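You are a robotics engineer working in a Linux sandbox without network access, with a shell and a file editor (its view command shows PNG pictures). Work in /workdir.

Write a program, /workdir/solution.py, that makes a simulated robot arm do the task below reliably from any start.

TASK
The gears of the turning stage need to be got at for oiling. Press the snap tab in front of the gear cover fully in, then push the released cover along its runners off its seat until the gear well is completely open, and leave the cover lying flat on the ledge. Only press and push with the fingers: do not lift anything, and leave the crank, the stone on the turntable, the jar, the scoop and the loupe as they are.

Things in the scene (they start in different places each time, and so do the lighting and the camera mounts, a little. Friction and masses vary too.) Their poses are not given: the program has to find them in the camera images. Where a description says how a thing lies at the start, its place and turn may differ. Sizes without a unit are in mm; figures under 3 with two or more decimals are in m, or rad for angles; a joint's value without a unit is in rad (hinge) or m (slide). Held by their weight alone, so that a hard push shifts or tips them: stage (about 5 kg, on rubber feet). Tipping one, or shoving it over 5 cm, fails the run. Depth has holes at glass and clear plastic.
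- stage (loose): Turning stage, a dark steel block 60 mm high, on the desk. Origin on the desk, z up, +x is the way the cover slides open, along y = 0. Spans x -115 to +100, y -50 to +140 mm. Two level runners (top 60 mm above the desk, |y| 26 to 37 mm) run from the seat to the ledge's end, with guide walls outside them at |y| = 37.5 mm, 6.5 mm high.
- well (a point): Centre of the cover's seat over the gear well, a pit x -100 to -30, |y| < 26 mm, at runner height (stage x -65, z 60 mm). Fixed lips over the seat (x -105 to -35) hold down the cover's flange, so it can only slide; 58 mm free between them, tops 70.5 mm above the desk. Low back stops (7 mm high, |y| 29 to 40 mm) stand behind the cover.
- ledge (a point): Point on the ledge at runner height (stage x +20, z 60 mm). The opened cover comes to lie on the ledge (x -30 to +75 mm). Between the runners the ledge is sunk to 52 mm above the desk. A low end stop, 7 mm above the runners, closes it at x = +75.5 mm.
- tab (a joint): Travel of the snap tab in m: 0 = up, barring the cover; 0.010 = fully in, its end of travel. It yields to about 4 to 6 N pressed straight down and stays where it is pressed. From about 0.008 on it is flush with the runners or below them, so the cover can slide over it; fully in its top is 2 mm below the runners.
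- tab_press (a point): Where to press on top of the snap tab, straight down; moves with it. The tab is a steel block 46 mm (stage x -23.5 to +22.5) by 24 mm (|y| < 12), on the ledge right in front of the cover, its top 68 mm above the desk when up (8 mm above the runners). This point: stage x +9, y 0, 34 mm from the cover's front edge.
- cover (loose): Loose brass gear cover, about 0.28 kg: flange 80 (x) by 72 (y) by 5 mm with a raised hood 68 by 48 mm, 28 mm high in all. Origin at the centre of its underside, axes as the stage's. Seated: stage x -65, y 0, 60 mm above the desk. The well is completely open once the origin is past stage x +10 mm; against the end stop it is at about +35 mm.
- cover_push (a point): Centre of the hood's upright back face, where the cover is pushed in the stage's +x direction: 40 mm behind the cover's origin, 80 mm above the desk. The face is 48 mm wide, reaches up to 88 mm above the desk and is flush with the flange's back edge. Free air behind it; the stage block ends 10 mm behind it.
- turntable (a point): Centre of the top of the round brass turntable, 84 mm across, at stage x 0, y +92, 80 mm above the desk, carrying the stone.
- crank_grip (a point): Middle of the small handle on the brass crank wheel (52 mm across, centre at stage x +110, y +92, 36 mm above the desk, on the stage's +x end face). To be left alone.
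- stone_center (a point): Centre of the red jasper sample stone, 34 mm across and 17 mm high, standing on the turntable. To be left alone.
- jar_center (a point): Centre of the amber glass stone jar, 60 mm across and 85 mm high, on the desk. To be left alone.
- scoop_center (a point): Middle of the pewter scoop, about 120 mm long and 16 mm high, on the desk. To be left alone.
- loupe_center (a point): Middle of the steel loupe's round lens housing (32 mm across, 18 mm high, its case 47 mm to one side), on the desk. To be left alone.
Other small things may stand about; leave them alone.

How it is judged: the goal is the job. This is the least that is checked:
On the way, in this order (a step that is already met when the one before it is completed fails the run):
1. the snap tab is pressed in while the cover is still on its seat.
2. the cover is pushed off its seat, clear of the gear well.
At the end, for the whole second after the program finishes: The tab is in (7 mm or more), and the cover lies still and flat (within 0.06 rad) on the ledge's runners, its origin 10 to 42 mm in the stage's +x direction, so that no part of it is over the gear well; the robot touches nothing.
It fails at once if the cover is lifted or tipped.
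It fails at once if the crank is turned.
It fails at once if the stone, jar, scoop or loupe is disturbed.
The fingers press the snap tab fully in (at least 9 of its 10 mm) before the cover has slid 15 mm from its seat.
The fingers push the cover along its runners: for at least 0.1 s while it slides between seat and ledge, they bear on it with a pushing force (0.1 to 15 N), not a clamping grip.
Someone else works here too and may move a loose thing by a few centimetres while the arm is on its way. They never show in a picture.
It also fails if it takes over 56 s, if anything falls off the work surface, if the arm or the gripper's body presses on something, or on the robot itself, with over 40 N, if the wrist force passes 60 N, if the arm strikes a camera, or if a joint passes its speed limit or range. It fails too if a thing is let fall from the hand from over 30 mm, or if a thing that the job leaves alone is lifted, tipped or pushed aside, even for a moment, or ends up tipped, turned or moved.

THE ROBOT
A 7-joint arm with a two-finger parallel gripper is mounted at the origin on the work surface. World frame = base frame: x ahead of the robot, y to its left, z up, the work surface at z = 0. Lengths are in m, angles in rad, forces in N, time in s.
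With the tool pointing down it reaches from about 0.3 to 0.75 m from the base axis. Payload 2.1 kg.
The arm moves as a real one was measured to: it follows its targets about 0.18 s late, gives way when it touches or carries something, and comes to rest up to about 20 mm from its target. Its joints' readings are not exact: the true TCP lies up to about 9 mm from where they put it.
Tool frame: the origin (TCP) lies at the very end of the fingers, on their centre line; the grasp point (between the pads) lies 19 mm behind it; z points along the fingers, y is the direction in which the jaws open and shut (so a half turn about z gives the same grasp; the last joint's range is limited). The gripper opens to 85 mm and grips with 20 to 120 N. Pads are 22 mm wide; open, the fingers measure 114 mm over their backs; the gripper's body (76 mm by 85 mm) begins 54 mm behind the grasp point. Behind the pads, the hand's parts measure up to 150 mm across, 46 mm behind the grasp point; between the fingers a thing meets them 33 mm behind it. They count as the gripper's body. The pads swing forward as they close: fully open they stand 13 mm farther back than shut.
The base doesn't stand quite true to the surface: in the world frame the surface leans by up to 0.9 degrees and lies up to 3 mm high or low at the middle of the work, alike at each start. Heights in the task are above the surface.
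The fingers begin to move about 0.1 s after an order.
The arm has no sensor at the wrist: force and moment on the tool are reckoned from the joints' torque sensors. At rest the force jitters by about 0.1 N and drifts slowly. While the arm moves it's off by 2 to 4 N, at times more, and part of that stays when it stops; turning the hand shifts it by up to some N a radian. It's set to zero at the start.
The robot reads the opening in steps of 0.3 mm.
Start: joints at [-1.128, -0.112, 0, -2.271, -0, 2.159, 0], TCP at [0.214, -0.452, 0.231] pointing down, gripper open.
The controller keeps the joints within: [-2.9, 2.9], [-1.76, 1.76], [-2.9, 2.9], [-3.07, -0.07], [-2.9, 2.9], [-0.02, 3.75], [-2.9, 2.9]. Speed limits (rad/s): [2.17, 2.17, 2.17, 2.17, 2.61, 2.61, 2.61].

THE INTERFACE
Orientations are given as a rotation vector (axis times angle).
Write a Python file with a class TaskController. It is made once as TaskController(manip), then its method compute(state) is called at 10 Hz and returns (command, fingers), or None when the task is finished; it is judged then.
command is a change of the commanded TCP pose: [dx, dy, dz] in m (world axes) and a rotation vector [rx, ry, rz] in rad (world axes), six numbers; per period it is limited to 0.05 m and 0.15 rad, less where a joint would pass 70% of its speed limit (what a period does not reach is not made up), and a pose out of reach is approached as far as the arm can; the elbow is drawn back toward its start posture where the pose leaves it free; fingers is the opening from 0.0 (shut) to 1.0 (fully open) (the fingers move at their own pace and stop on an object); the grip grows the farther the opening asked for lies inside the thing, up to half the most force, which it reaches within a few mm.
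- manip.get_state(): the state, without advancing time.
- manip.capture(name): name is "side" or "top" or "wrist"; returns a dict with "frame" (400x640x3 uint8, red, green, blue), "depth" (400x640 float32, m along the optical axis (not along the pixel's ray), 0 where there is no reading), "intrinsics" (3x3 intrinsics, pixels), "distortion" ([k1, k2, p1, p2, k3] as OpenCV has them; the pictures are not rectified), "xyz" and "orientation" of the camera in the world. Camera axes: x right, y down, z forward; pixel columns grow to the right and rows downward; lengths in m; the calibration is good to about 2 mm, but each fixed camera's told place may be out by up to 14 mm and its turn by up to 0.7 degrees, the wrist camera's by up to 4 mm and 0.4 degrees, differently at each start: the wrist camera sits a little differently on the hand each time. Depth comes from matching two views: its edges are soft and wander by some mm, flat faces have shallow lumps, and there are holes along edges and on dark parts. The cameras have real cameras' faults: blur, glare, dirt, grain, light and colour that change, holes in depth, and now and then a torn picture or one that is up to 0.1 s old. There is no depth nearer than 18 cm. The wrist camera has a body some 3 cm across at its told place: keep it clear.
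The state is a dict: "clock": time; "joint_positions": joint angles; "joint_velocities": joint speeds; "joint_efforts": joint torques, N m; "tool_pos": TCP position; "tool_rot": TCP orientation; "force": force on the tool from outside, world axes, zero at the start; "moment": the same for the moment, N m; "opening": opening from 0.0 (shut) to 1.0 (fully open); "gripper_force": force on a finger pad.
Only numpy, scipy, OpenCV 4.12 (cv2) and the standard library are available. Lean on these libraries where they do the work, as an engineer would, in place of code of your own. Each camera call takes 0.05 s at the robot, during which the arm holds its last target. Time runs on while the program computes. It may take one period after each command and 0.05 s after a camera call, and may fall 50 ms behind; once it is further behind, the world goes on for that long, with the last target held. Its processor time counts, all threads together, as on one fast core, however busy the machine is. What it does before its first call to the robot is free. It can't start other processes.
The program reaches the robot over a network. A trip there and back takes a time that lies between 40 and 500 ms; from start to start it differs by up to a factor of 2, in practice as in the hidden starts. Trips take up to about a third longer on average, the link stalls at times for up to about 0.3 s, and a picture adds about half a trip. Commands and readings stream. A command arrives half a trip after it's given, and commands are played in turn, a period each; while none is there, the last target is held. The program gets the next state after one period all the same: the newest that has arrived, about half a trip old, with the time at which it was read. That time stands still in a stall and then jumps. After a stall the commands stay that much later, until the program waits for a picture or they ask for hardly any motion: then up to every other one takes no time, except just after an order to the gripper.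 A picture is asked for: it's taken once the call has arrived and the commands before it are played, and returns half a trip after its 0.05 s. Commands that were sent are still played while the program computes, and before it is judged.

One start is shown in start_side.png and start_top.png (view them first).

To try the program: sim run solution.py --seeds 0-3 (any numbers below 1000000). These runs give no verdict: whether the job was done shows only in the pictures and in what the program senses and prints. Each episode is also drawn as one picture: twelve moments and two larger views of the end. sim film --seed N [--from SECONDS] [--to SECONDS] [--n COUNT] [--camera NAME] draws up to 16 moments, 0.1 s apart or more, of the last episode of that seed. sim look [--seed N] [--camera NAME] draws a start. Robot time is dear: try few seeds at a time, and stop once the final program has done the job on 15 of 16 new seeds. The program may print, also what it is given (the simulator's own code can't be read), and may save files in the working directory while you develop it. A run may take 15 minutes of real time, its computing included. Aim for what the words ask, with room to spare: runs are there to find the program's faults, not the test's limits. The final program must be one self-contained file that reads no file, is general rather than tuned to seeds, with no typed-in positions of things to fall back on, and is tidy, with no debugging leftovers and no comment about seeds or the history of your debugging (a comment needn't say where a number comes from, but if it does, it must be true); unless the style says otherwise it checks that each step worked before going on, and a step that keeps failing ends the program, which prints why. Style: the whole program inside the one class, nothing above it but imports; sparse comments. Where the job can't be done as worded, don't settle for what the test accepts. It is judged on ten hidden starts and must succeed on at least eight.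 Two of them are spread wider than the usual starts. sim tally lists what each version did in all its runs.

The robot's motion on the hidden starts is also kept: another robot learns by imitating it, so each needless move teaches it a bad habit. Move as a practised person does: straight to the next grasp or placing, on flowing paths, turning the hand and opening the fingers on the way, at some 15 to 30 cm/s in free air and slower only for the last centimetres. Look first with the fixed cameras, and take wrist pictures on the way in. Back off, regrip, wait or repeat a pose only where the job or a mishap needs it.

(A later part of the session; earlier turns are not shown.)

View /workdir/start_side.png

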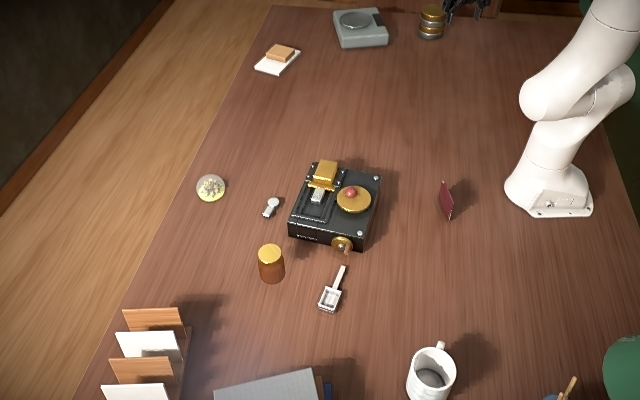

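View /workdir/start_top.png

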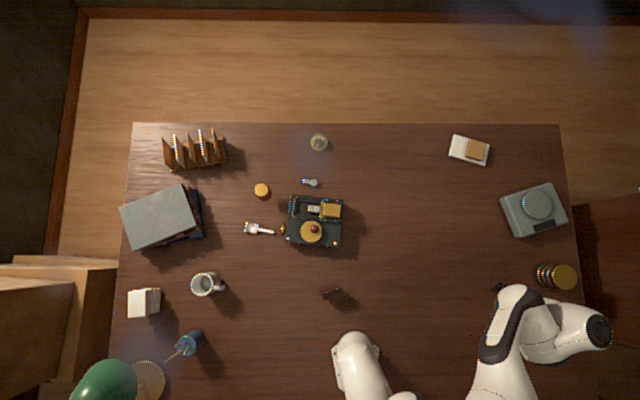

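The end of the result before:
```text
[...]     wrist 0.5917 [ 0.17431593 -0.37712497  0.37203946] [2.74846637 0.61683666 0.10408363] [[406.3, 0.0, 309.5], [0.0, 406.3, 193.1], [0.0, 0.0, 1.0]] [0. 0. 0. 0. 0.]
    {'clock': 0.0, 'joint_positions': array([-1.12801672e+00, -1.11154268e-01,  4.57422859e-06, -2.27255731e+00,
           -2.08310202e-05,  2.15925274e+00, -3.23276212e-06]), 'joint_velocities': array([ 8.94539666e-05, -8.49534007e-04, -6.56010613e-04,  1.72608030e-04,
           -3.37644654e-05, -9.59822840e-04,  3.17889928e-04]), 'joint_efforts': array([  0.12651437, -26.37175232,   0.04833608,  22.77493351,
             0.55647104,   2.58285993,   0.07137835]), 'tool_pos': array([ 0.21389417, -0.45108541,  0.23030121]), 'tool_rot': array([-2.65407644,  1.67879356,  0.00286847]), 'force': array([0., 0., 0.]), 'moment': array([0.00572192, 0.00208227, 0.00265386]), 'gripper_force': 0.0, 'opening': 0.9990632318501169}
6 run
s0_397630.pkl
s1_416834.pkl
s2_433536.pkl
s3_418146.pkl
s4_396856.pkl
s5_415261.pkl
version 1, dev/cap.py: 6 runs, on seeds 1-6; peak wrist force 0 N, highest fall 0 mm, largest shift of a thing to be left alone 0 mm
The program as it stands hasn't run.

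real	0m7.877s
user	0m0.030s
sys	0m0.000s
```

```bash
cd /workdir; cat > dev/u.py <<'E'
import numpy as np, pickle, glob, cv2
from scipy.spatial.transform import Rotation as Rot
np.set_printoptions(precision=4,suppress=True,linewidth=160)
def cloud(c):
    K=c['intrinsics']; v,u=np.mgrid[:400,:640]; d=c['depth']
    P=np.stack([(u-K[0,2])/K[0,0]*d,(v-K[1,2])/K[1,1]*d,d],-1)
    return P@Rot.from_rotvec(c['orientation']).as_matrix().T+c['xyz']
def hv(c,lo=-.01,hi=.1):
    z=cloud(c)[...,2]; im=cv2.applyColorMap(np.clip((z-lo)/(hi-lo)*255,0,255).astype('u1'),cv2.COLORMAP_TURBO); im[c['depth']==0]=0; return im
E
cat > dev/v1.py <<'E'
from u import *
rows=[]
for f in sorted(glob.glob('../data/s*.pkl'))[:5]:
    d=pickle.load(open(f,'rb')); r=[]
    for n,b in (('side',(60,300,180,420)),('top',(130,290,260,420))):
        c=d[n]
        for im in (c['frame'][...,::-1],hv(c)): r.append(cv2.resize(im[b[0]:b[1],b[2]:b[3]],(420,420),interpolation=cv2.INTER_NEAREST))
    rows.append(np.hstack(r))
cv2.imwrite('../m.png',np.vstack(rows))
st=d['state'];R=Rot.from_rotvec(st['tool_rot']).as_matrix();c=d['wrist']
print(R, R.T@(c['xyz']-st['tool_pos']), R.T@Rot.from_rotvec(c['orientation']).as_matrix())
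E
cd dev; python3 v1.py
```

View /workdir/m.png

```text
[[ 0.4285 -0.9035 -0.0009]
 [-0.9035 -0.4285  0.002 ]
 [-0.0022 -0.     -1.    ]] [-0.0841  0.0041 -0.1416] [[ 0.0012  0.945   0.3272]
 [-1.      0.0013 -0.0003]
 [-0.0007 -0.3272  0.945 ]]
```

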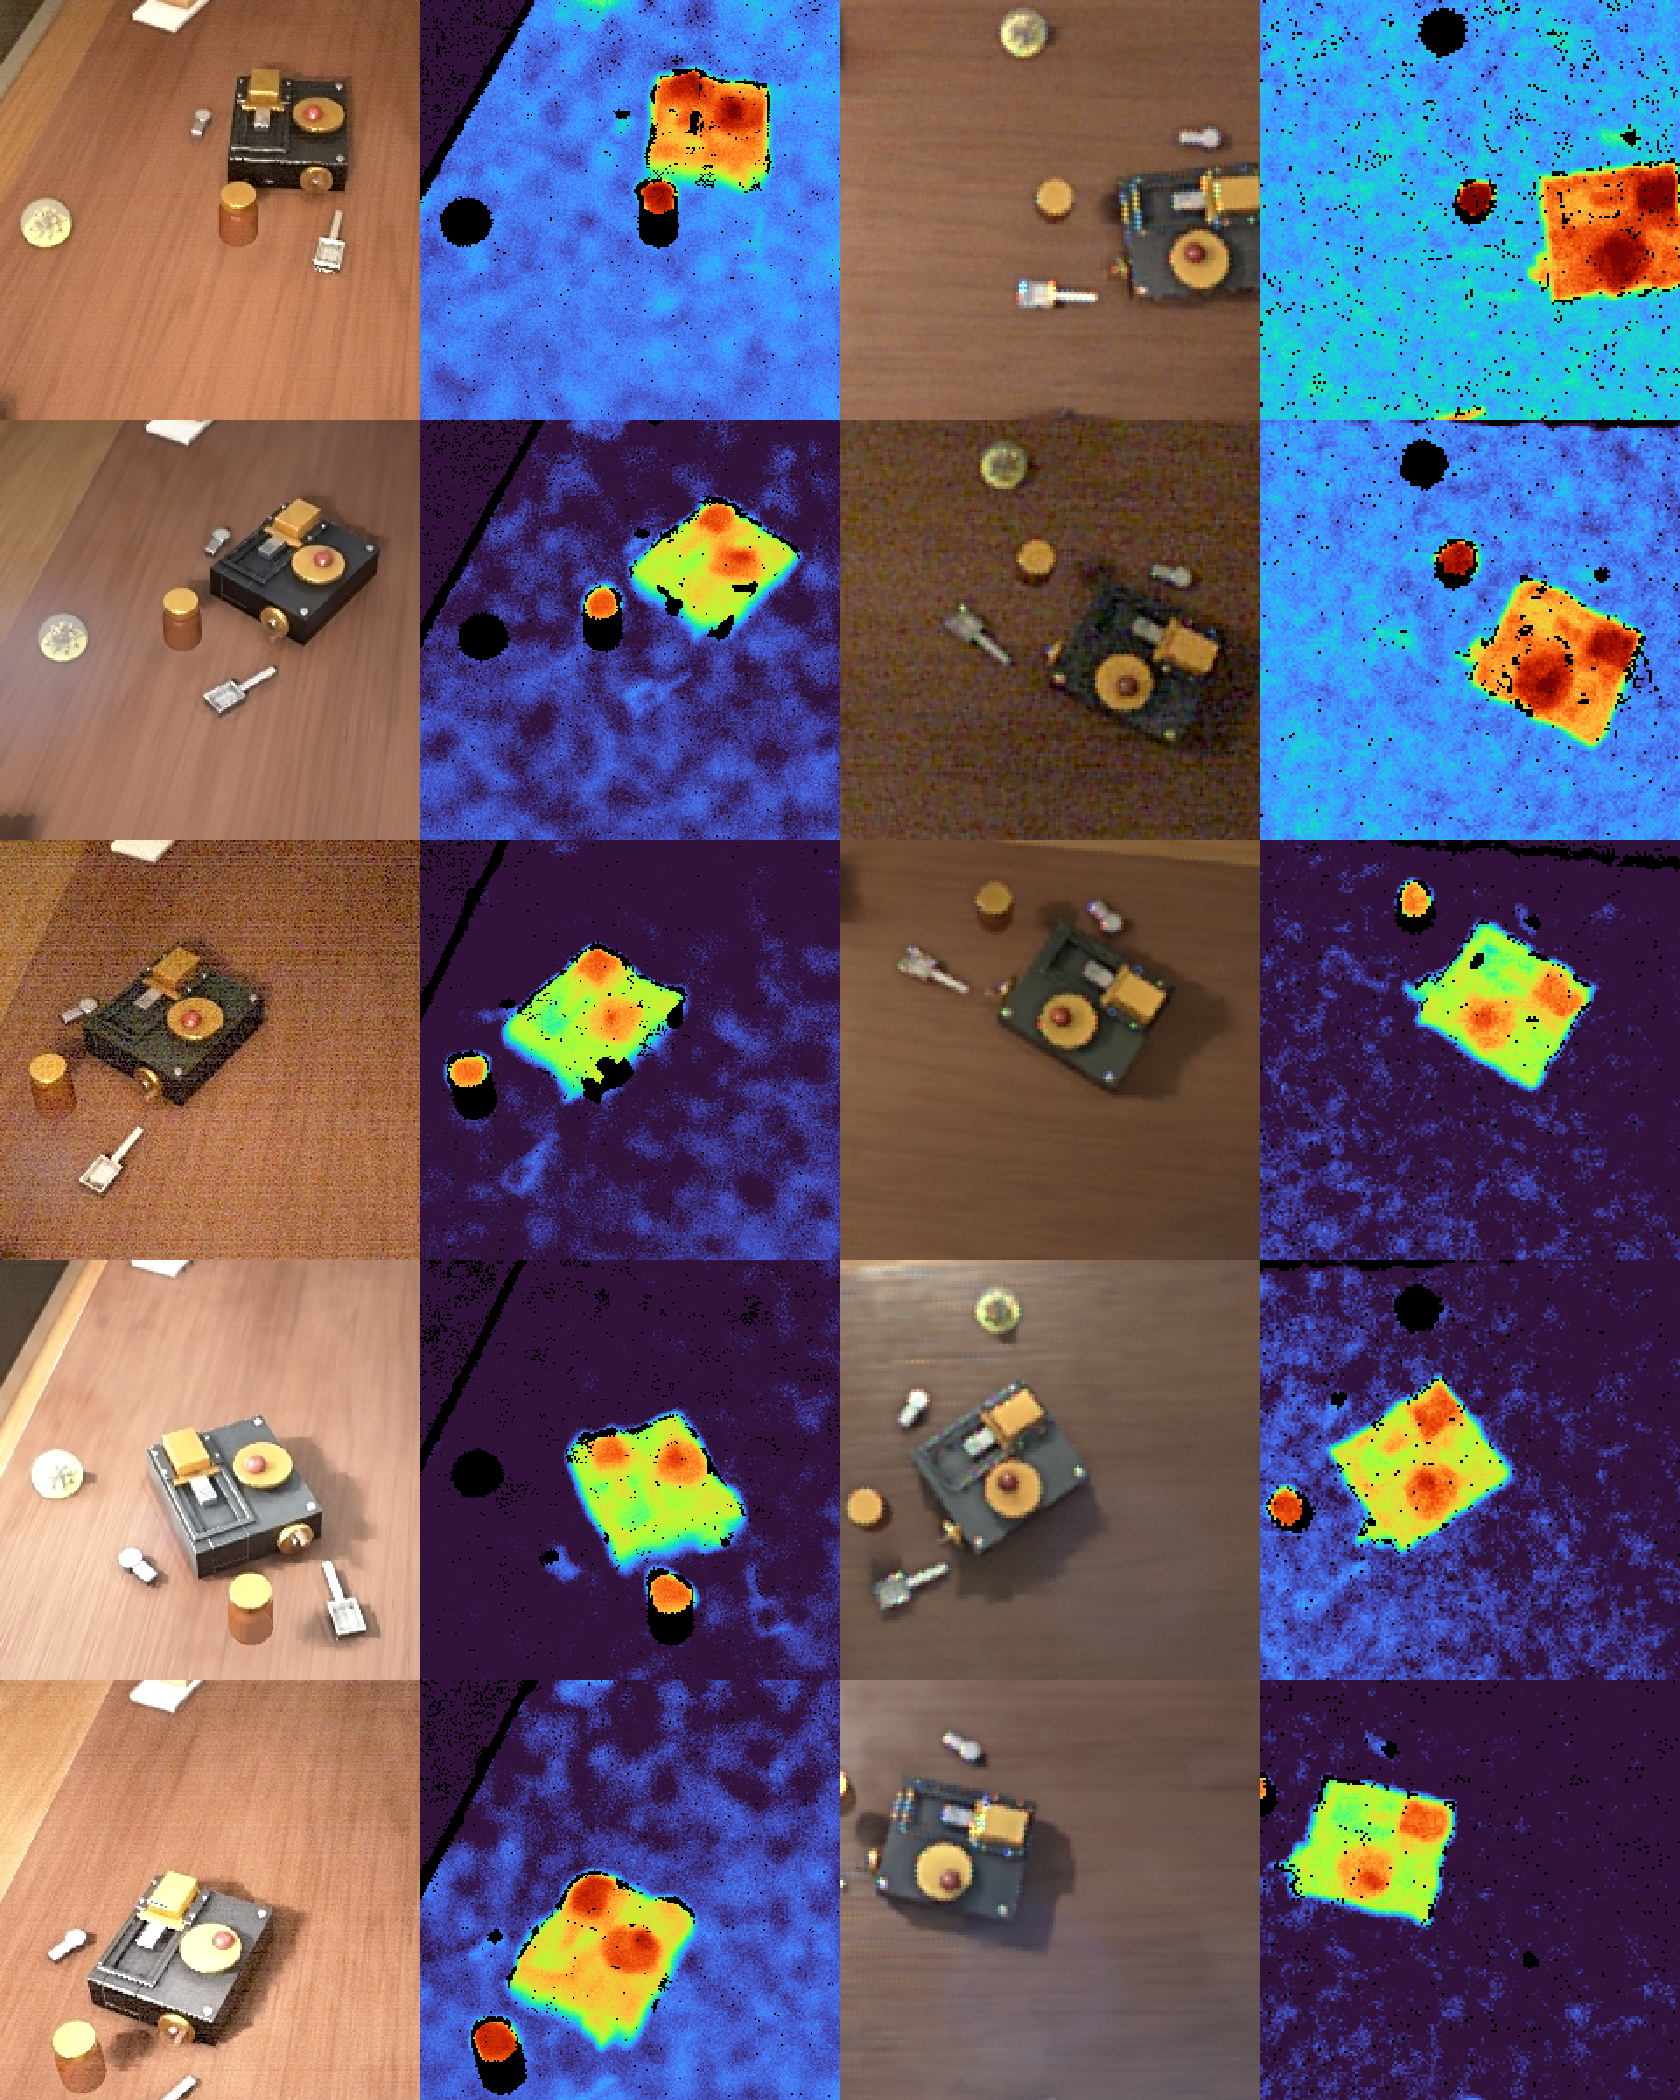

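```bash
cd /workdir; cat > dev/coarse.py <<'E'
import numpy as np, cv2, pickle, time
from scipy.spatial.transform import Rotation as Rot
class Base:
    CELL=0.005
    def prep(self):
        g=np.arange(-34,35)*self.CELL
        X,Y=np.meshgrid(g,g,indexing='ij'); self.templates=[]
        for yaw in np.radians(np.arange(0,360,5)):
            x=np.cos(yaw)*X+np.sin(yaw)*Y-0.0075; y=-np.sin(yaw)*X+np.cos(yaw)*Y+0.045
            out=np.maximum(abs(x+0.0075)-0.1075,abs(y-0.045)-0.095)
            block=np.where(out<0,1.,np.where(out<0.025,-1.,0.))
            high=((abs(x+0.071)<0.034)&(abs(y)<0.024))|(np.hypot(x,y-0.092)<0.042)
            bump=np.where(out<-0.008,high-high[out<-0.008].mean(),0)
            self.templates.append((yaw,block.astype('f4'),bump.astype('f4')))
    def cloud(self,c,step=1):
        K=c['intrinsics']; v,u=np.mgrid[:400:step,:640:step]; d=c['depth'][::step,::step]; ok=d>0
        P=np.stack([(u[ok]-K[0,2])/K[0,0],(v[ok]-K[1,2])/K[1,1],np.ones(ok.sum())],-1)*d[ok,None]
        return P@Rot.from_rotvec(c['orientation']).as_matrix().T+c['xyz']
    def coarse(self,c):
        P=self.cloud(c); lo=np.array([0.15,-0.5]); n=(150,200)
        ij=np.floor((P[:,:2]-lo)/self.CELL).astype(int)
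        ok=(ij>=0).all(1)&(ij<n).all(1)&(abs(P[:,2]-0.04)<0.1); P=P[ok]; ij=ij[ok]
        A=np.c_[P[:,:2],np.ones(len(P))]; pl=np.array([0,0,np.median(P[:,2])])
        for tol in (.02,.01,.006):
            k=abs(P[::5,2]-A[::5]@pl)<tol; pl=np.linalg.lstsq(A[::5][k],P[::5][k,2],rcond=None)[0]
        h=P[:,2]-A@pl; idx=ij[:,0]*n[1]+ij[:,1]
        acc=lambda w: cv2.GaussianBlur(np.bincount(idx,w,n[0]*n[1]).reshape(n).astype('f4'),(0,0),.7)
        w=acc(np.ones(len(h)))+.05
        block=acc(np.clip((h-.035)/.015,-1,1))/w; bump=acc(np.clip((h-.07)/.012,-1,1)*(h>.04))/w
        s=cv2.blur(block,(36,36),borderType=cv2.BORDER_CONSTANT); 
        res=[]
        for yaw,tb,th in self.templates:
            r=cv2.matchTemplate(block,tb,cv2.TM_CCORR)+2*cv2.matchTemplate(bump,th,cv2.TM_CCORR)
            _,m,_,(j,i)=cv2.minMaxLoc(r); res.append((m,yaw,i,j))
        m,yaw,i,j=max(res)
        second=max(r[0] for r in res if np.cos(r[1]-yaw)<.8)
        ctr=lo+(np.array([i,j])+34.5)*self.CELL
        o=ctr-Rot.from_euler('z',yaw).apply([-.0075,.045,0])[:2]
        return np.array([*o,pl@[*o,1],yaw]),m,second
E
cat > dev/t1.py <<'E'
from u import *; from coarse import *
b=Base(); b.prep()
for f in sorted(glob.glob('../data/s*.pkl')):
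    d=pickle.load(open(f,'rb'))
    for n in ('side','top'):
        t=time.time(); r=b.coarse(d[n]); print(f,n,r,time.time()-t)
E
cd dev; python3 t1.py
cat coarse.py > ex1.py; cat >> ex1.py <<'E'
class TaskController(Base):
    def __init__(s,m):
        s.prep(); s.m=m; s.g=s.run(); s.log=[]; s.pics=[]
    def compute(s,st):
        s.st=st
        r=next(s.g,None)
        s.log.append((st,None if r is None else s.p.copy()))
        if r is None: pickle.dump((s.log,s.pics,s.pose),open(f'/workdir/data/e{int(s.pose[0]*1e4)}.pkl','wb'))
        return r
    def snap(s,n='wrist'):
        c=s.m.capture(n); c['name']=n; c['state']=s.m.get_state(); s.pics.append(c); return c
    def go(s,p,R,T,hold=0):
        p0,R0=s.p.copy(),s.R; rv=(R*R0.inv()).as_rotvec(); n=int(T*10)
        for k in range(1,n+hold+1):
            u=min(k/n,1); u=u*u*(3-2*u); q=p0+(p-p0)*u; Q=Rot.from_rotvec(rv*u)*R0
            c=np.r_[q-s.p,(Q*s.R.inv()).as_rotvec()]; s.p,s.R=q,Q
            yield c,0.
    def run(s):
        s.p=s.st['tool_pos'].copy(); s.R=Rot.from_rotvec(s.st['tool_rot'])
        s.pose=s.coarse(s.snap('top'))[0]; o=s.pose; print(o)
        S=Rot.from_euler('z',o[3]); W=lambda *p: S.apply(p)+[o[0],o[1],0]
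        R=S*Rot.from_euler('y',np.pi)
        yield from s.go(W(.009,0,.18),R,2.5,6); s.snap()
        yield from s.go(W(.009,0,.12),R,1,6); s.snap()
        yield from s.go(W(-.13,0,.13),R,1.2,6); s.snap()
        yield from s.go(W(-.05,0,.13),R,1.5,6)
        yield from s.go(W(.009,0,.13),R,1,2)
        yield from s.go(W(.009,0,.095),R,1,6); s.snap(); s.snap('side')
E
cd ..; sim run dev/ex1.py --seeds 1-2; sim run dev/ex1.py --seeds 4
```

```text
../data/s0_397630.pkl side (array([ 0.5667, -0.1261,  0.0083,  1.6581]), 2440.268310546875, 2037.11279296875) 0.08645153045654297
../data/s0_397630.pkl top (array([ 0.5655, -0.1273,  0.0166,  1.7453]), 2761.375, 2108.574951171875) 0.06696557998657227
../data/s1_416834.pkl side (array([ 0.5915, -0.0797, -0.0075,  1.1345]), 2423.8291015625, 1899.46728515625) 0.06842660903930664
../data/s1_416834.pkl top (array([ 0.5815, -0.0897,  0.0085,  1.1345]), 2803.3916015625, 2089.916015625) 0.06662940979003906
../data/s2_433536.pkl side (array([ 0.7102,  0.0065, -0.014 ,  1.0472]), 2409.898681640625, 1882.6263427734375) 0.0640726089477539
../data/s2_433536.pkl top (array([ 0.7002,  0.0165, -0.0141,  1.0472]), 2712.94091796875, 2047.10302734375) 0.06231260299682617
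../data/s3_418146.pkl side (array([ 0.6101,  0.1595, -0.0143,  2.1817]), 2411.08154296875, 2008.79638671875) 0.06664657592773438
../data/s3_418146.pkl top (array([ 0.6077,  0.1915, -0.0058,  2.0944]), 2748.695556640625, 2081.3125) 0.06199240684509277
../data/s4_396856.pkl side (array([ 0.6781,  0.2121, -0.001 ,  1.3963]), 2495.13720703125, 2056.114013671875) 0.06656551361083984
../data/s4_396856.pkl top (array([ 0.6779,  0.2081, -0.0135,  1.309 ]), 2765.8173828125, 1984.809326171875) 0.06327962875366211
../data/s5_415261.pkl side (array([ 0.643 , -0.064 ,  0.0046,  1.4835]), 2507.59814453125, 2075.80419921875) 0.06491804122924805
../data/s5_415261.pkl top (array([ 0.638 , -0.074 ,  0.0047,  1.4835]), 2793.7587890625, 2089.03125) 0.06268048286437988
seed 1: ran (14.0 s, 0.09 s of it while the program computed)
  peaks (forces smoothed over 0.04 s; joint_speed as a share of its limit): {'wrist_N': 1.61, 'joint_speed': 0.41}
  printed:
    [ 0.60772114  0.19149519 -0.00579514  2.0943951 ]
seed 2: ran (14.0 s, 0.07 s of it while the program computed)
  peaks (forces smoothed over 0.04 s; joint_speed as a share of its limit): {'wrist_N': 0.89, 'joint_speed': 0.45}
  printed:
    [ 0.58145349 -0.08472051  0.0088474   1.13446401]
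seed 1 drawn, picture: /workdir/pics/film_8_1.png
seed 2 drawn, picture: /workdir/pics/film_8_2.png
2 run
seed 4: ran (14.0 s, 0.07 s of it while the program computed)
  peaks (forces smoothed over 0.04 s; joint_speed as a share of its limit): {'wrist_N': 1.12, 'joint_speed': 0.55}
  printed:
    [ 0.70022114  0.01149519 -0.01429621  1.04719755]
seed 4 drawn, picture: /workdir/pics/film_9_4.png
1 run
```

```bash
cd /workdir/dev; cat > v2.py <<'E'
from u import *
rows=[]
for f in sorted(glob.glob('../data/e*.pkl')):
    log,pics,pose=pickle.load(open(f,'rb')); w=[c for c in pics if c['name']=='wrist']
    rows.append(np.hstack([c['frame'][...,::-1] for c in (w[0],w[2],w[3])]))
    rows.append(np.hstack([hv(c,.03,.1) for c in (w[0],w[2],w[3])]))
cv2.imwrite('../m.png',np.vstack(rows))
for st,p in log[:-1]: print(round(st['clock'],3),p,((st['tool_pos']-p)*1000).round(1),st['force'].round(1),round(st['opening'],2), Rot.from_rotvec(st['tool_rot']).as_matrix()[:2,2].round(3))
print(st)
E
python3 v2.py
```

View /workdir/m.png

View /workdir/pics/film_9_4.png

```text
0.0 [ 0.2162 -0.4489  0.2301] [-2.3 -2.2  0.2] [0. 0. 0.] 1.0 [-0.001  0.002]
0.308 [ 0.2228 -0.4425  0.2294] [-8.9 -8.5  0.9] [ 0.1 -0.1 -0.1] 1.0 [-0.001  0.002]
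0.408 [ 0.2334 -0.4324  0.2283] [-19.5 -18.7   2. ] [ 0.1 -0.1 -0.1] 0.98 [-0.001  0.002]
0.508 [ 0.2476 -0.4188  0.2268] [-33.5 -32.    3.3] [-0.3 -0.1  0.2] 0.83 [-0.001  0.002]
0.608 [ 0.265  -0.4022  0.2251] [-48.7 -46.8   4.2] [-0.8 -0.1  0. ] 0.66 [-0.002  0.004]
0.708 [ 0.2852 -0.3828  0.223 ] [-62.1 -60.7   4.4] [-1.   1.4 -0.5] 0.48 [-0.005  0.007]
0.808 [ 0.3078 -0.3611  0.2207] [-72.6 -72.7   3.8] [ 1.3  0.  -0.7] 0.3 [-0.01   0.012]
0.908 [ 0.3325 -0.3374  0.2181] [-80.5 -82.7   3.4] [ 2.6  0.5 -1.2] 0.11 [-0.015  0.015]
1.008 [ 0.3589 -0.3121  0.2154] [-86.6 -90.5   3.8] [2.  2.  0.4] 0.0 [-0.017  0.015]
1.108 [ 0.3867 -0.2855  0.2126] [-91.7 -96.2   4.7] [ 1.2 -0.4  0.3] 0.0 [-0.017  0.015]
1.208 [ 0.4154 -0.258   0.2097] [ -96.3 -100.4    5.9] [1.3 1.  0.3] 0.0 [-0.018  0.013]
1.308 [ 0.4446 -0.23    0.2067] [-100.1 -103.     7.1] [ 1.6  1.4 -0.1] 0.0 [-0.017  0.01 ]
1.408 [ 0.474  -0.2018  0.2036] [-104.1 -103.9    8.9] [1.7 1.1 1.4] 0.0 [-0.017  0.005]
1.508 [ 0.5033 -0.1738  0.2006] [-108.6 -103.    10.9] [ 1.4  1.  -0. ] 0.0 [-0.016 -0.004]
1.608 [ 0.532  -0.1463  0.1977] [-112.8  -99.9   11.4] [-0.1  0.5 -0.3] 0.0 [-0.012 -0.009]
1.708 [ 0.5597 -0.1197  0.1949] [-114.5  -95.4   11.7] [ 0.8  1.7 -1.5] 0.0 [-0.007 -0.007]
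1.808 [ 0.5861 -0.0944  0.1922] [-114.1  -91.2   12.1] [ 0.4  2.1 -0.1] 0.0 [-0.005 -0.006]
1.908 [ 0.6108 -0.0707  0.1896] [-111.3  -87.8   12.4] [-0.1  2.7  0.3] 0.0 [-0.002 -0.008]
2.008 [ 0.6335 -0.049   0.1873] [-105.6  -83.4   11.9] [ 1.9  1.5 -0.2] 0.0 [ 0.004 -0.01 ]
2.108 [ 0.6537 -0.0296  0.1852] [-97.4 -77.4  10.6] [0.7 1.9 0.1] 0.0 [ 0.012 -0.01 ]
2.208 [ 0.671  -0.013   0.1835] [-88.7 -68.9   8.8] [0.2 3.2 1.2] 0.0 [ 0.015 -0.007]
2.308 [0.6852 0.0006 0.182 ] [-78.9 -58.4   7.1] [-1.   4.4  0.2] 0.0 [ 0.014 -0.002]
2.408 [0.6958 0.0107 0.1809] [-67.8 -47.2   5.5] [0.7 3.1 0.9] 0.0 [0.012 0.002]
2.508 [0.7024 0.0171 0.1802] [-55.2 -35.2   3.6] [ 1.   4.2 -0.5] 0.0 [0.01  0.006]
2.608 [0.7047 0.0193 0.18  ] [-40.9 -22.1   1.3] [1.2 4.3 1. ] 0.0 [0.008 0.009]
2.708 [0.7047 0.0193 0.18  ] [-27.2  -9.9  -1.1] [-0.   4.5  0.6] 0.0 [0.005 0.011]
2.808 [0.7047 0.0193 0.18  ] [-16.8  -1.5  -3.3] [1.5 4.8 1.1] 0.0 [0.004 0.011]
2.908 [0.7047 0.0193 0.18  ] [-9.7  2.7 -5.1] [1.5 4.5 1.1] 0.0 [0.003 0.008]
3.008 [0.7047 0.0193 0.18  ] [-5.8  3.  -6.1] [1.1 3.5 0.5] 0.0 [0.003 0.004]
3.1 [0.7047 0.0193 0.18  ] [-4.1  1.1 -6.1] [0.5 3.2 0.8] 0.0 [ 0.004 -0.001]
3.208 [0.7047 0.0193 0.18  ] [-3.2 -1.5 -5.7] [0.9 3.4 0.8] 0.0 [ 0.005 -0.008]
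3.3 [0.7047 0.0193 0.1783] [-2.6 -2.6 -3.8] [1.1 3.6 1. ] 0.0 [ 0.005 -0.011]
3.592 [0.7047 0.0193 0.1738] [-2.2 -2.1  0.2] [2.  3.4 1.1] 0.0 [ 0.005 -0.014]
3.692 [0.7047 0.0193 0.167 ] [-2.1 -1.9  6.8] [2.1 3.6 1.1] 0.0 [ 0.005 -0.014]
3.792 [0.7047 0.0193 0.1589] [-2.2 -2.2 14.7] [2.1 3.9 1.2] 0.0 [ 0.004 -0.014]
3.892 [0.7047 0.0193 0.15  ] [-2.5 -2.5 22.6] [2.2 3.8 1.6] 0.0 [ 0.002 -0.015]
3.967 [0.7047 0.0193 0.1411] [-3.1 -2.7 29.4] [2.  3.8 1.8] 0.0 [-0.001 -0.015]
3.967 [0.7047 0.0193 0.133 ] [-3.1 -2.7 37.6] [2.  3.8 1.8] 0.0 [-0.001 -0.015]
4.192 [0.7047 0.0193 0.1262] [-4.  -2.3 30.1] [1.4 2.6 1.4] 0.0 [-0.013 -0.016]
4.292 [0.7047 0.0193 0.1217] [-3.5 -2.1 27.6] [1.9 2.2 0.3] 0.0 [-0.015 -0.016]
4.392 [0.7047 0.0193 0.12  ] [-3.  -2.1 24.8] [2.  2.2 1.1] 0.0 [-0.016 -0.016]
4.492 [0.7047 0.0193 0.12  ] [-2.2 -2.3 20.1] [2.2 2.4 1.1] 0.0 [-0.015 -0.016]
4.583 [0.7047 0.0193 0.12  ] [-1.8 -2.3 14.3] [1.8 3.2 1. ] 0.0 [-0.014 -0.016]
4.692 [0.7047 0.0193 0.12  ] [-1.7 -2.1  6.5] [1.9 2.9 0.1] 0.0 [-0.014 -0.016]
4.792 [0.7047 0.0193 0.12  ] [-1.8 -1.9  0.5] [2.2 2.4 1. ] 0.0 [-0.015 -0.016]
4.892 [0.7047 0.0193 0.12  ] [-1.8 -1.9 -2.9] [2.3 3.1 0.7] 0.0 [-0.016 -0.016]
4.992 [0.7047 0.0193 0.12  ] [-1.7 -1.8 -3.6] [2.2 3.1 1.2] 0.0 [-0.016 -0.016]
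5.092 [0.7034 0.0169 0.1202] [-0.2  0.7 -4. ] [2.2 3.5 1.1] 0.0 [-0.016 -0.016]
5.508 [0.6996 0.0104 0.1207] [ 3.6  7.4 -5.2] [2.3 3.5 1.2] 0.0 [-0.016 -0.017]
5.617 [0.6939 0.0005 0.1216] [ 9.4 17.2 -6. ] [2.2 3.7 1.1] 0.0 [-0.016 -0.017]
5.708 [ 0.6867 -0.0119  0.1226] [16.6 28.9 -7.1] [2.4 4.1 1.2] 0.0 [-0.016 -0.017]
5.817 [ 0.6786 -0.026   0.1238] [24.8 39.8 -8.7] [2.2 4.5 0.7] 0.0 [-0.015 -0.017]
5.917 [ 0.67   -0.0409  0.125 ] [ 31.9  48.2 -11. ] [2.  4.7 0.7] 0.0 [-0.015 -0.019]
6.017 [ 0.6614 -0.0558  0.1262] [ 36.8  53.3 -12.8] [ 2.6  5.  -0.3] 0.0 [-0.015 -0.021]
6.117 [ 0.6532 -0.0699  0.1274] [ 39.1  54.3 -13.4] [ 2.6  4.1 -1.5] 0.0 [-0.015 -0.021]
6.217 [ 0.6461 -0.0823  0.1284] [ 38.9  51.2 -12.9] [3.  3.4 0.1] 0.0 [-0.016 -0.021]
6.317 [ 0.6404 -0.0922  0.1293] [ 36.2  44.6 -11.8] [1.5 1.9 1.7] 0.0 [-0.016 -0.021]
6.417 [ 0.6366 -0.0987  0.1298] [ 31.1  35.2 -10.4] [1.7 1.2 1.6] 0.0 [-0.017 -0.02 ]
6.517 [ 0.6352 -0.1011  0.13  ] [23.9 23.4 -9.1] [1.4 2.4 1.2] 0.0 [-0.018 -0.02 ]
6.617 [ 0.6352 -0.1011  0.13  ] [16.2 11.6 -7.8] [1.5 1.9 1.7] 0.0 [-0.019 -0.019]
6.717 [ 0.6352 -0.1011  0.13  ] [10.1  3.  -6.9] [2.7 1.6 0.4] 0.0 [-0.02  -0.019]
6.817 [ 0.6352 -0.1011  0.13  ] [ 5.9 -1.8 -6.3] [3.1 2.3 0.9] 0.0 [-0.02  -0.019]
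6.917 [ 0.6352 -0.1011  0.13  ] [ 3.9 -3.  -6. ] [3.5 2.  1. ] 0.0 [-0.021 -0.019]
7.017 [ 0.6352 -0.1011  0.13  ] [ 3.2 -2.8 -6.1] [3.5 1.9 0.9] 0.0 [-0.021 -0.019]
7.117 [ 0.6352 -0.1011  0.13  ] [ 2.9 -2.7 -6.3] [3.7 1.9 0.9] 0.0 [-0.021 -0.018]
7.217 [ 0.6357 -0.1002  0.13  ] [ 2.3 -3.5 -6.5] [3.8 2.  1. ] 0.0 [-0.021 -0.018]
7.5 [ 0.6372 -0.0977  0.13  ] [ 0.9 -5.8 -6.5] [3.8 2.2 0.9] 0.0 [-0.021 -0.017]
7.6 [ 0.6394 -0.0939  0.13  ] [-1.3 -9.6 -6.6] [3.9 2.1 0.8] 0.0 [-0.021 -0.017]
7.7 [ 0.6422 -0.0889  0.13  ] [ -4.2 -14.5  -6.6] [3.7 1.9 0.7] 0.0 [-0.021 -0.017]
7.8 [ 0.6456 -0.0831  0.13  ] [ -7.4 -19.5  -6.6] [4.1 1.7 0.3] 0.0 [-0.02  -0.017]
7.892 [ 0.6493 -0.0767  0.13  ] [-10.8 -23.8  -6.6] [4.4 1.9 0. ] 0.0 [-0.02  -0.016]
8.0 [ 0.6532 -0.0699  0.13  ] [-14.  -26.1  -6.6] [3.9 3.2 0.1] 0.0 [-0.02  -0.015]
8.1 [ 0.6572 -0.063   0.13  ] [-17.2 -27.4  -6.5] [ 3.2  2.8 -0.4] 0.0 [-0.02  -0.015]
8.2 [ 0.6611 -0.0562  0.13  ] [-19.9 -27.9  -6.2] [ 3.8  3.8 -0.9] 0.0 [-0.019 -0.014]
8.3 [ 0.6649 -0.0498  0.13  ] [-21.4 -27.7  -4.9] [2.7 4.4 0.1] 0.0 [-0.016 -0.014]
8.4 [ 0.6682 -0.044   0.13  ] [-21.6 -26.8  -3.1] [ 2.8  4.4 -0.2] 0.0 [-0.011 -0.015]
8.5 [ 0.6711 -0.039   0.13  ] [-20.5 -24.9  -2. ] [ 1.9  4.3 -0.4] 0.0 [-0.006 -0.015]
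8.6 [ 0.6733 -0.0352  0.13  ] [-18.4 -22.1  -1.8] [ 2.3  3.3 -0.7] 0.0 [-0.002 -0.015]
8.7 [ 0.6747 -0.0327  0.13  ] [-15.5 -18.3  -2.3] [ 2.6  2.4 -0.4] 0.0 [ 0.002 -0.015]
8.8 [ 0.6752 -0.0318  0.13  ] [-12.2 -13.7  -3.1] [ 2.   2.1 -0.3] 0.0 [ 0.004 -0.015]
8.9 [ 0.6752 -0.0318  0.13  ] [-9.1 -9.1 -3.7] [2.3 1.7 0.2] 0.0 [ 0.005 -0.015]
9.0 [ 0.6752 -0.0318  0.13  ] [-6.8 -5.8 -4. ] [ 2.   1.6 -0.4] 0.0 [ 0.005 -0.015]
9.1 [ 0.6752 -0.0318  0.13  ] [-5.3 -3.8 -4.1] [1.9 1.4 0.2] 0.0 [ 0.005 -0.015]
9.2 [ 0.6752 -0.0318  0.13  ] [-4.5 -3.2 -4.1] [1.7 1.8 0.4] 0.0 [ 0.005 -0.015]
9.3 [ 0.6752 -0.0318  0.13  ] [-4.2 -3.2 -4. ] [1.6 1.7 0.3] 0.0 [ 0.005 -0.015]
9.4 [ 0.6752 -0.0318  0.13  ] [-4.1 -3.2 -3.9] [1.5 1.7 0.4] 0.0 [ 0.005 -0.015]
9.5 [ 0.676  -0.0304  0.13  ] [-4.9 -4.7 -3.8] [1.5 1.6 0.4] 0.0 [ 0.005 -0.015]
9.6 [ 0.6783 -0.0265  0.13  ] [-7.1 -8.5 -3.8] [1.6 1.5 0.5] 0.0 [ 0.005 -0.015]
9.7 [ 0.6816 -0.0208  0.13  ] [-10.4 -14.2  -3.8] [1.6 1.5 0.5] 0.0 [ 0.005 -0.015]
9.792 [ 0.6856 -0.0138  0.13  ] [-14.3 -20.9  -3.8] [1.7 1.1 0.4] 0.0 [ 0.005 -0.014]
9.9 [ 0.69   -0.0063  0.13  ] [-17.7 -26.8  -3.5] [1.4 0.9 0.7] 0.0 [ 0.005 -0.014]
10.0 [0.6943 0.0013 0.13  ] [-20.2 -30.4  -3.3] [1.8 1.2 0.1] 0.0 [ 0.005 -0.014]
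10.1 [0.6983 0.0083 0.13  ] [-21.2 -31.2  -3. ] [ 1.5  2.5 -0.3] 0.0 [ 0.005 -0.014]
10.192 [0.7017 0.014  0.13  ] [-21.1 -30.   -2.9] [0.9 3.  0.8] 0.0 [ 0.005 -0.014]
10.3 [0.7039 0.0179 0.13  ] [-18.9 -24.9  -2.9] [0.3 2.5 1. ] 0.0 [ 0.005 -0.014]
10.4 [0.7047 0.0193 0.13  ] [-15.6 -18.5  -3.1] [-0.1  2.   0.9] 0.0 [ 0.005 -0.013]
10.5 [0.7047 0.0193 0.13  ] [-11.6 -11.7  -3.3] [0.1 2.4 2. ] 0.0 [ 0.005 -0.013]
10.592 [0.7047 0.0193 0.13  ] [-8.6 -6.8 -3.6] [0.2 3.4 1.5] 0.0 [ 0.005 -0.013]
10.7 [0.7047 0.0193 0.129 ] [-6.  -3.3 -3. ] [0.4 3.4 0.7] 0.0 [ 0.005 -0.013]
10.8 [0.7047 0.0193 0.1264] [-4.6 -2.3 -0.7] [-0.1  3.2  0.5] 0.0 [ 0.005 -0.013]
10.9 [0.7047 0.0193 0.1224] [-4.  -2.3  3.1] [-0.4  3.6  0.7] 0.0 [ 0.005 -0.013]
11.0 [0.7047 0.0193 0.1177] [-3.8 -2.3  7.7] [-0.2  3.6  0.8] 0.0 [ 0.005 -0.013]
11.1 [0.7047 0.0193 0.1125] [-4.1 -2.3 12. ] [-0.1  3.8  1. ] 0.0 [ 0.004 -0.013]
11.2 [0.7047 0.0193 0.1073] [-4.8 -2.3 15. ] [0.2 3.7 1.6] 0.0 [ 0.001 -0.013]
11.3 [0.7047 0.0193 0.1026] [-5.9 -2.3 16.1] [-0.2  4.2  1.5] 0.0 [-0.005 -0.013]
11.4 [0.7047 0.0193 0.0986] [-7.3 -2.3 15.3] [-0.2  4.6  1.7] 0.0 [-0.011 -0.013]
11.5 [0.7047 0.0193 0.096 ] [-8.  -2.3 12.9] [0.4 4.5 1.4] 0.0 [-0.015 -0.013]
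11.6 [0.7047 0.0193 0.095 ] [-7.9 -2.4  8.7] [0.4 4.1 0.7] 0.0 [-0.017 -0.013]
11.7 [0.7047 0.0193 0.095 ] [-7.6 -2.4  3.9] [1.4 4.2 0.5] 0.0 [-0.017 -0.013]
11.8 [0.7047 0.0193 0.095 ] [-7.4 -2.5 -0. ] [2.1 4.5 0.6] 0.0 [-0.017 -0.012]
11.9 [0.7047 0.0193 0.095 ] [-7.3 -2.6 -2.5] [2.1 4.  0.8] 0.0 [-0.018 -0.012]
12.0 [0.7047 0.0193 0.095 ] [-7.3 -2.7 -3.4] [2.2 4.1 0.5] 0.0 [-0.018 -0.012]
12.1 [0.7047 0.0193 0.095 ] [-7.2 -2.7 -3.4] [2.3 4.1 0.5] 0.0 [-0.018 -0.012]
12.2 [0.7047 0.0193 0.095 ] [-7.2 -2.7 -3.4] [2.3 4.3 0.6] 0.0 [-0.017 -0.012]
{'clock': 12.2, 'joint_positions': array([ 0.0092,  0.6489,  0.0221, -1.5573, -0.0299,  2.1881,  2.1197]), 'joint_velocities': array([ 0.004 , -0.0002, -0.0056,  0.0001,  0.0042, -0.0003, -0.0006]), 'joint_efforts': array([ -3.059 , -48.5723,  -2.7604,  22.7222,   0.6547,   2.4049,   0.2474]), 'tool_pos': array([0.6975, 0.0166, 0.0916]), 'tool_rot': array([ 1.5862, -2.6875,  0.0017]), 'force': array([2.2657, 4.2939, 0.5551]), 'moment': array([ 0.7191, -0.4721, -0.1858]), 'gripper_force': 0.0, 'opening': 0.0}
```

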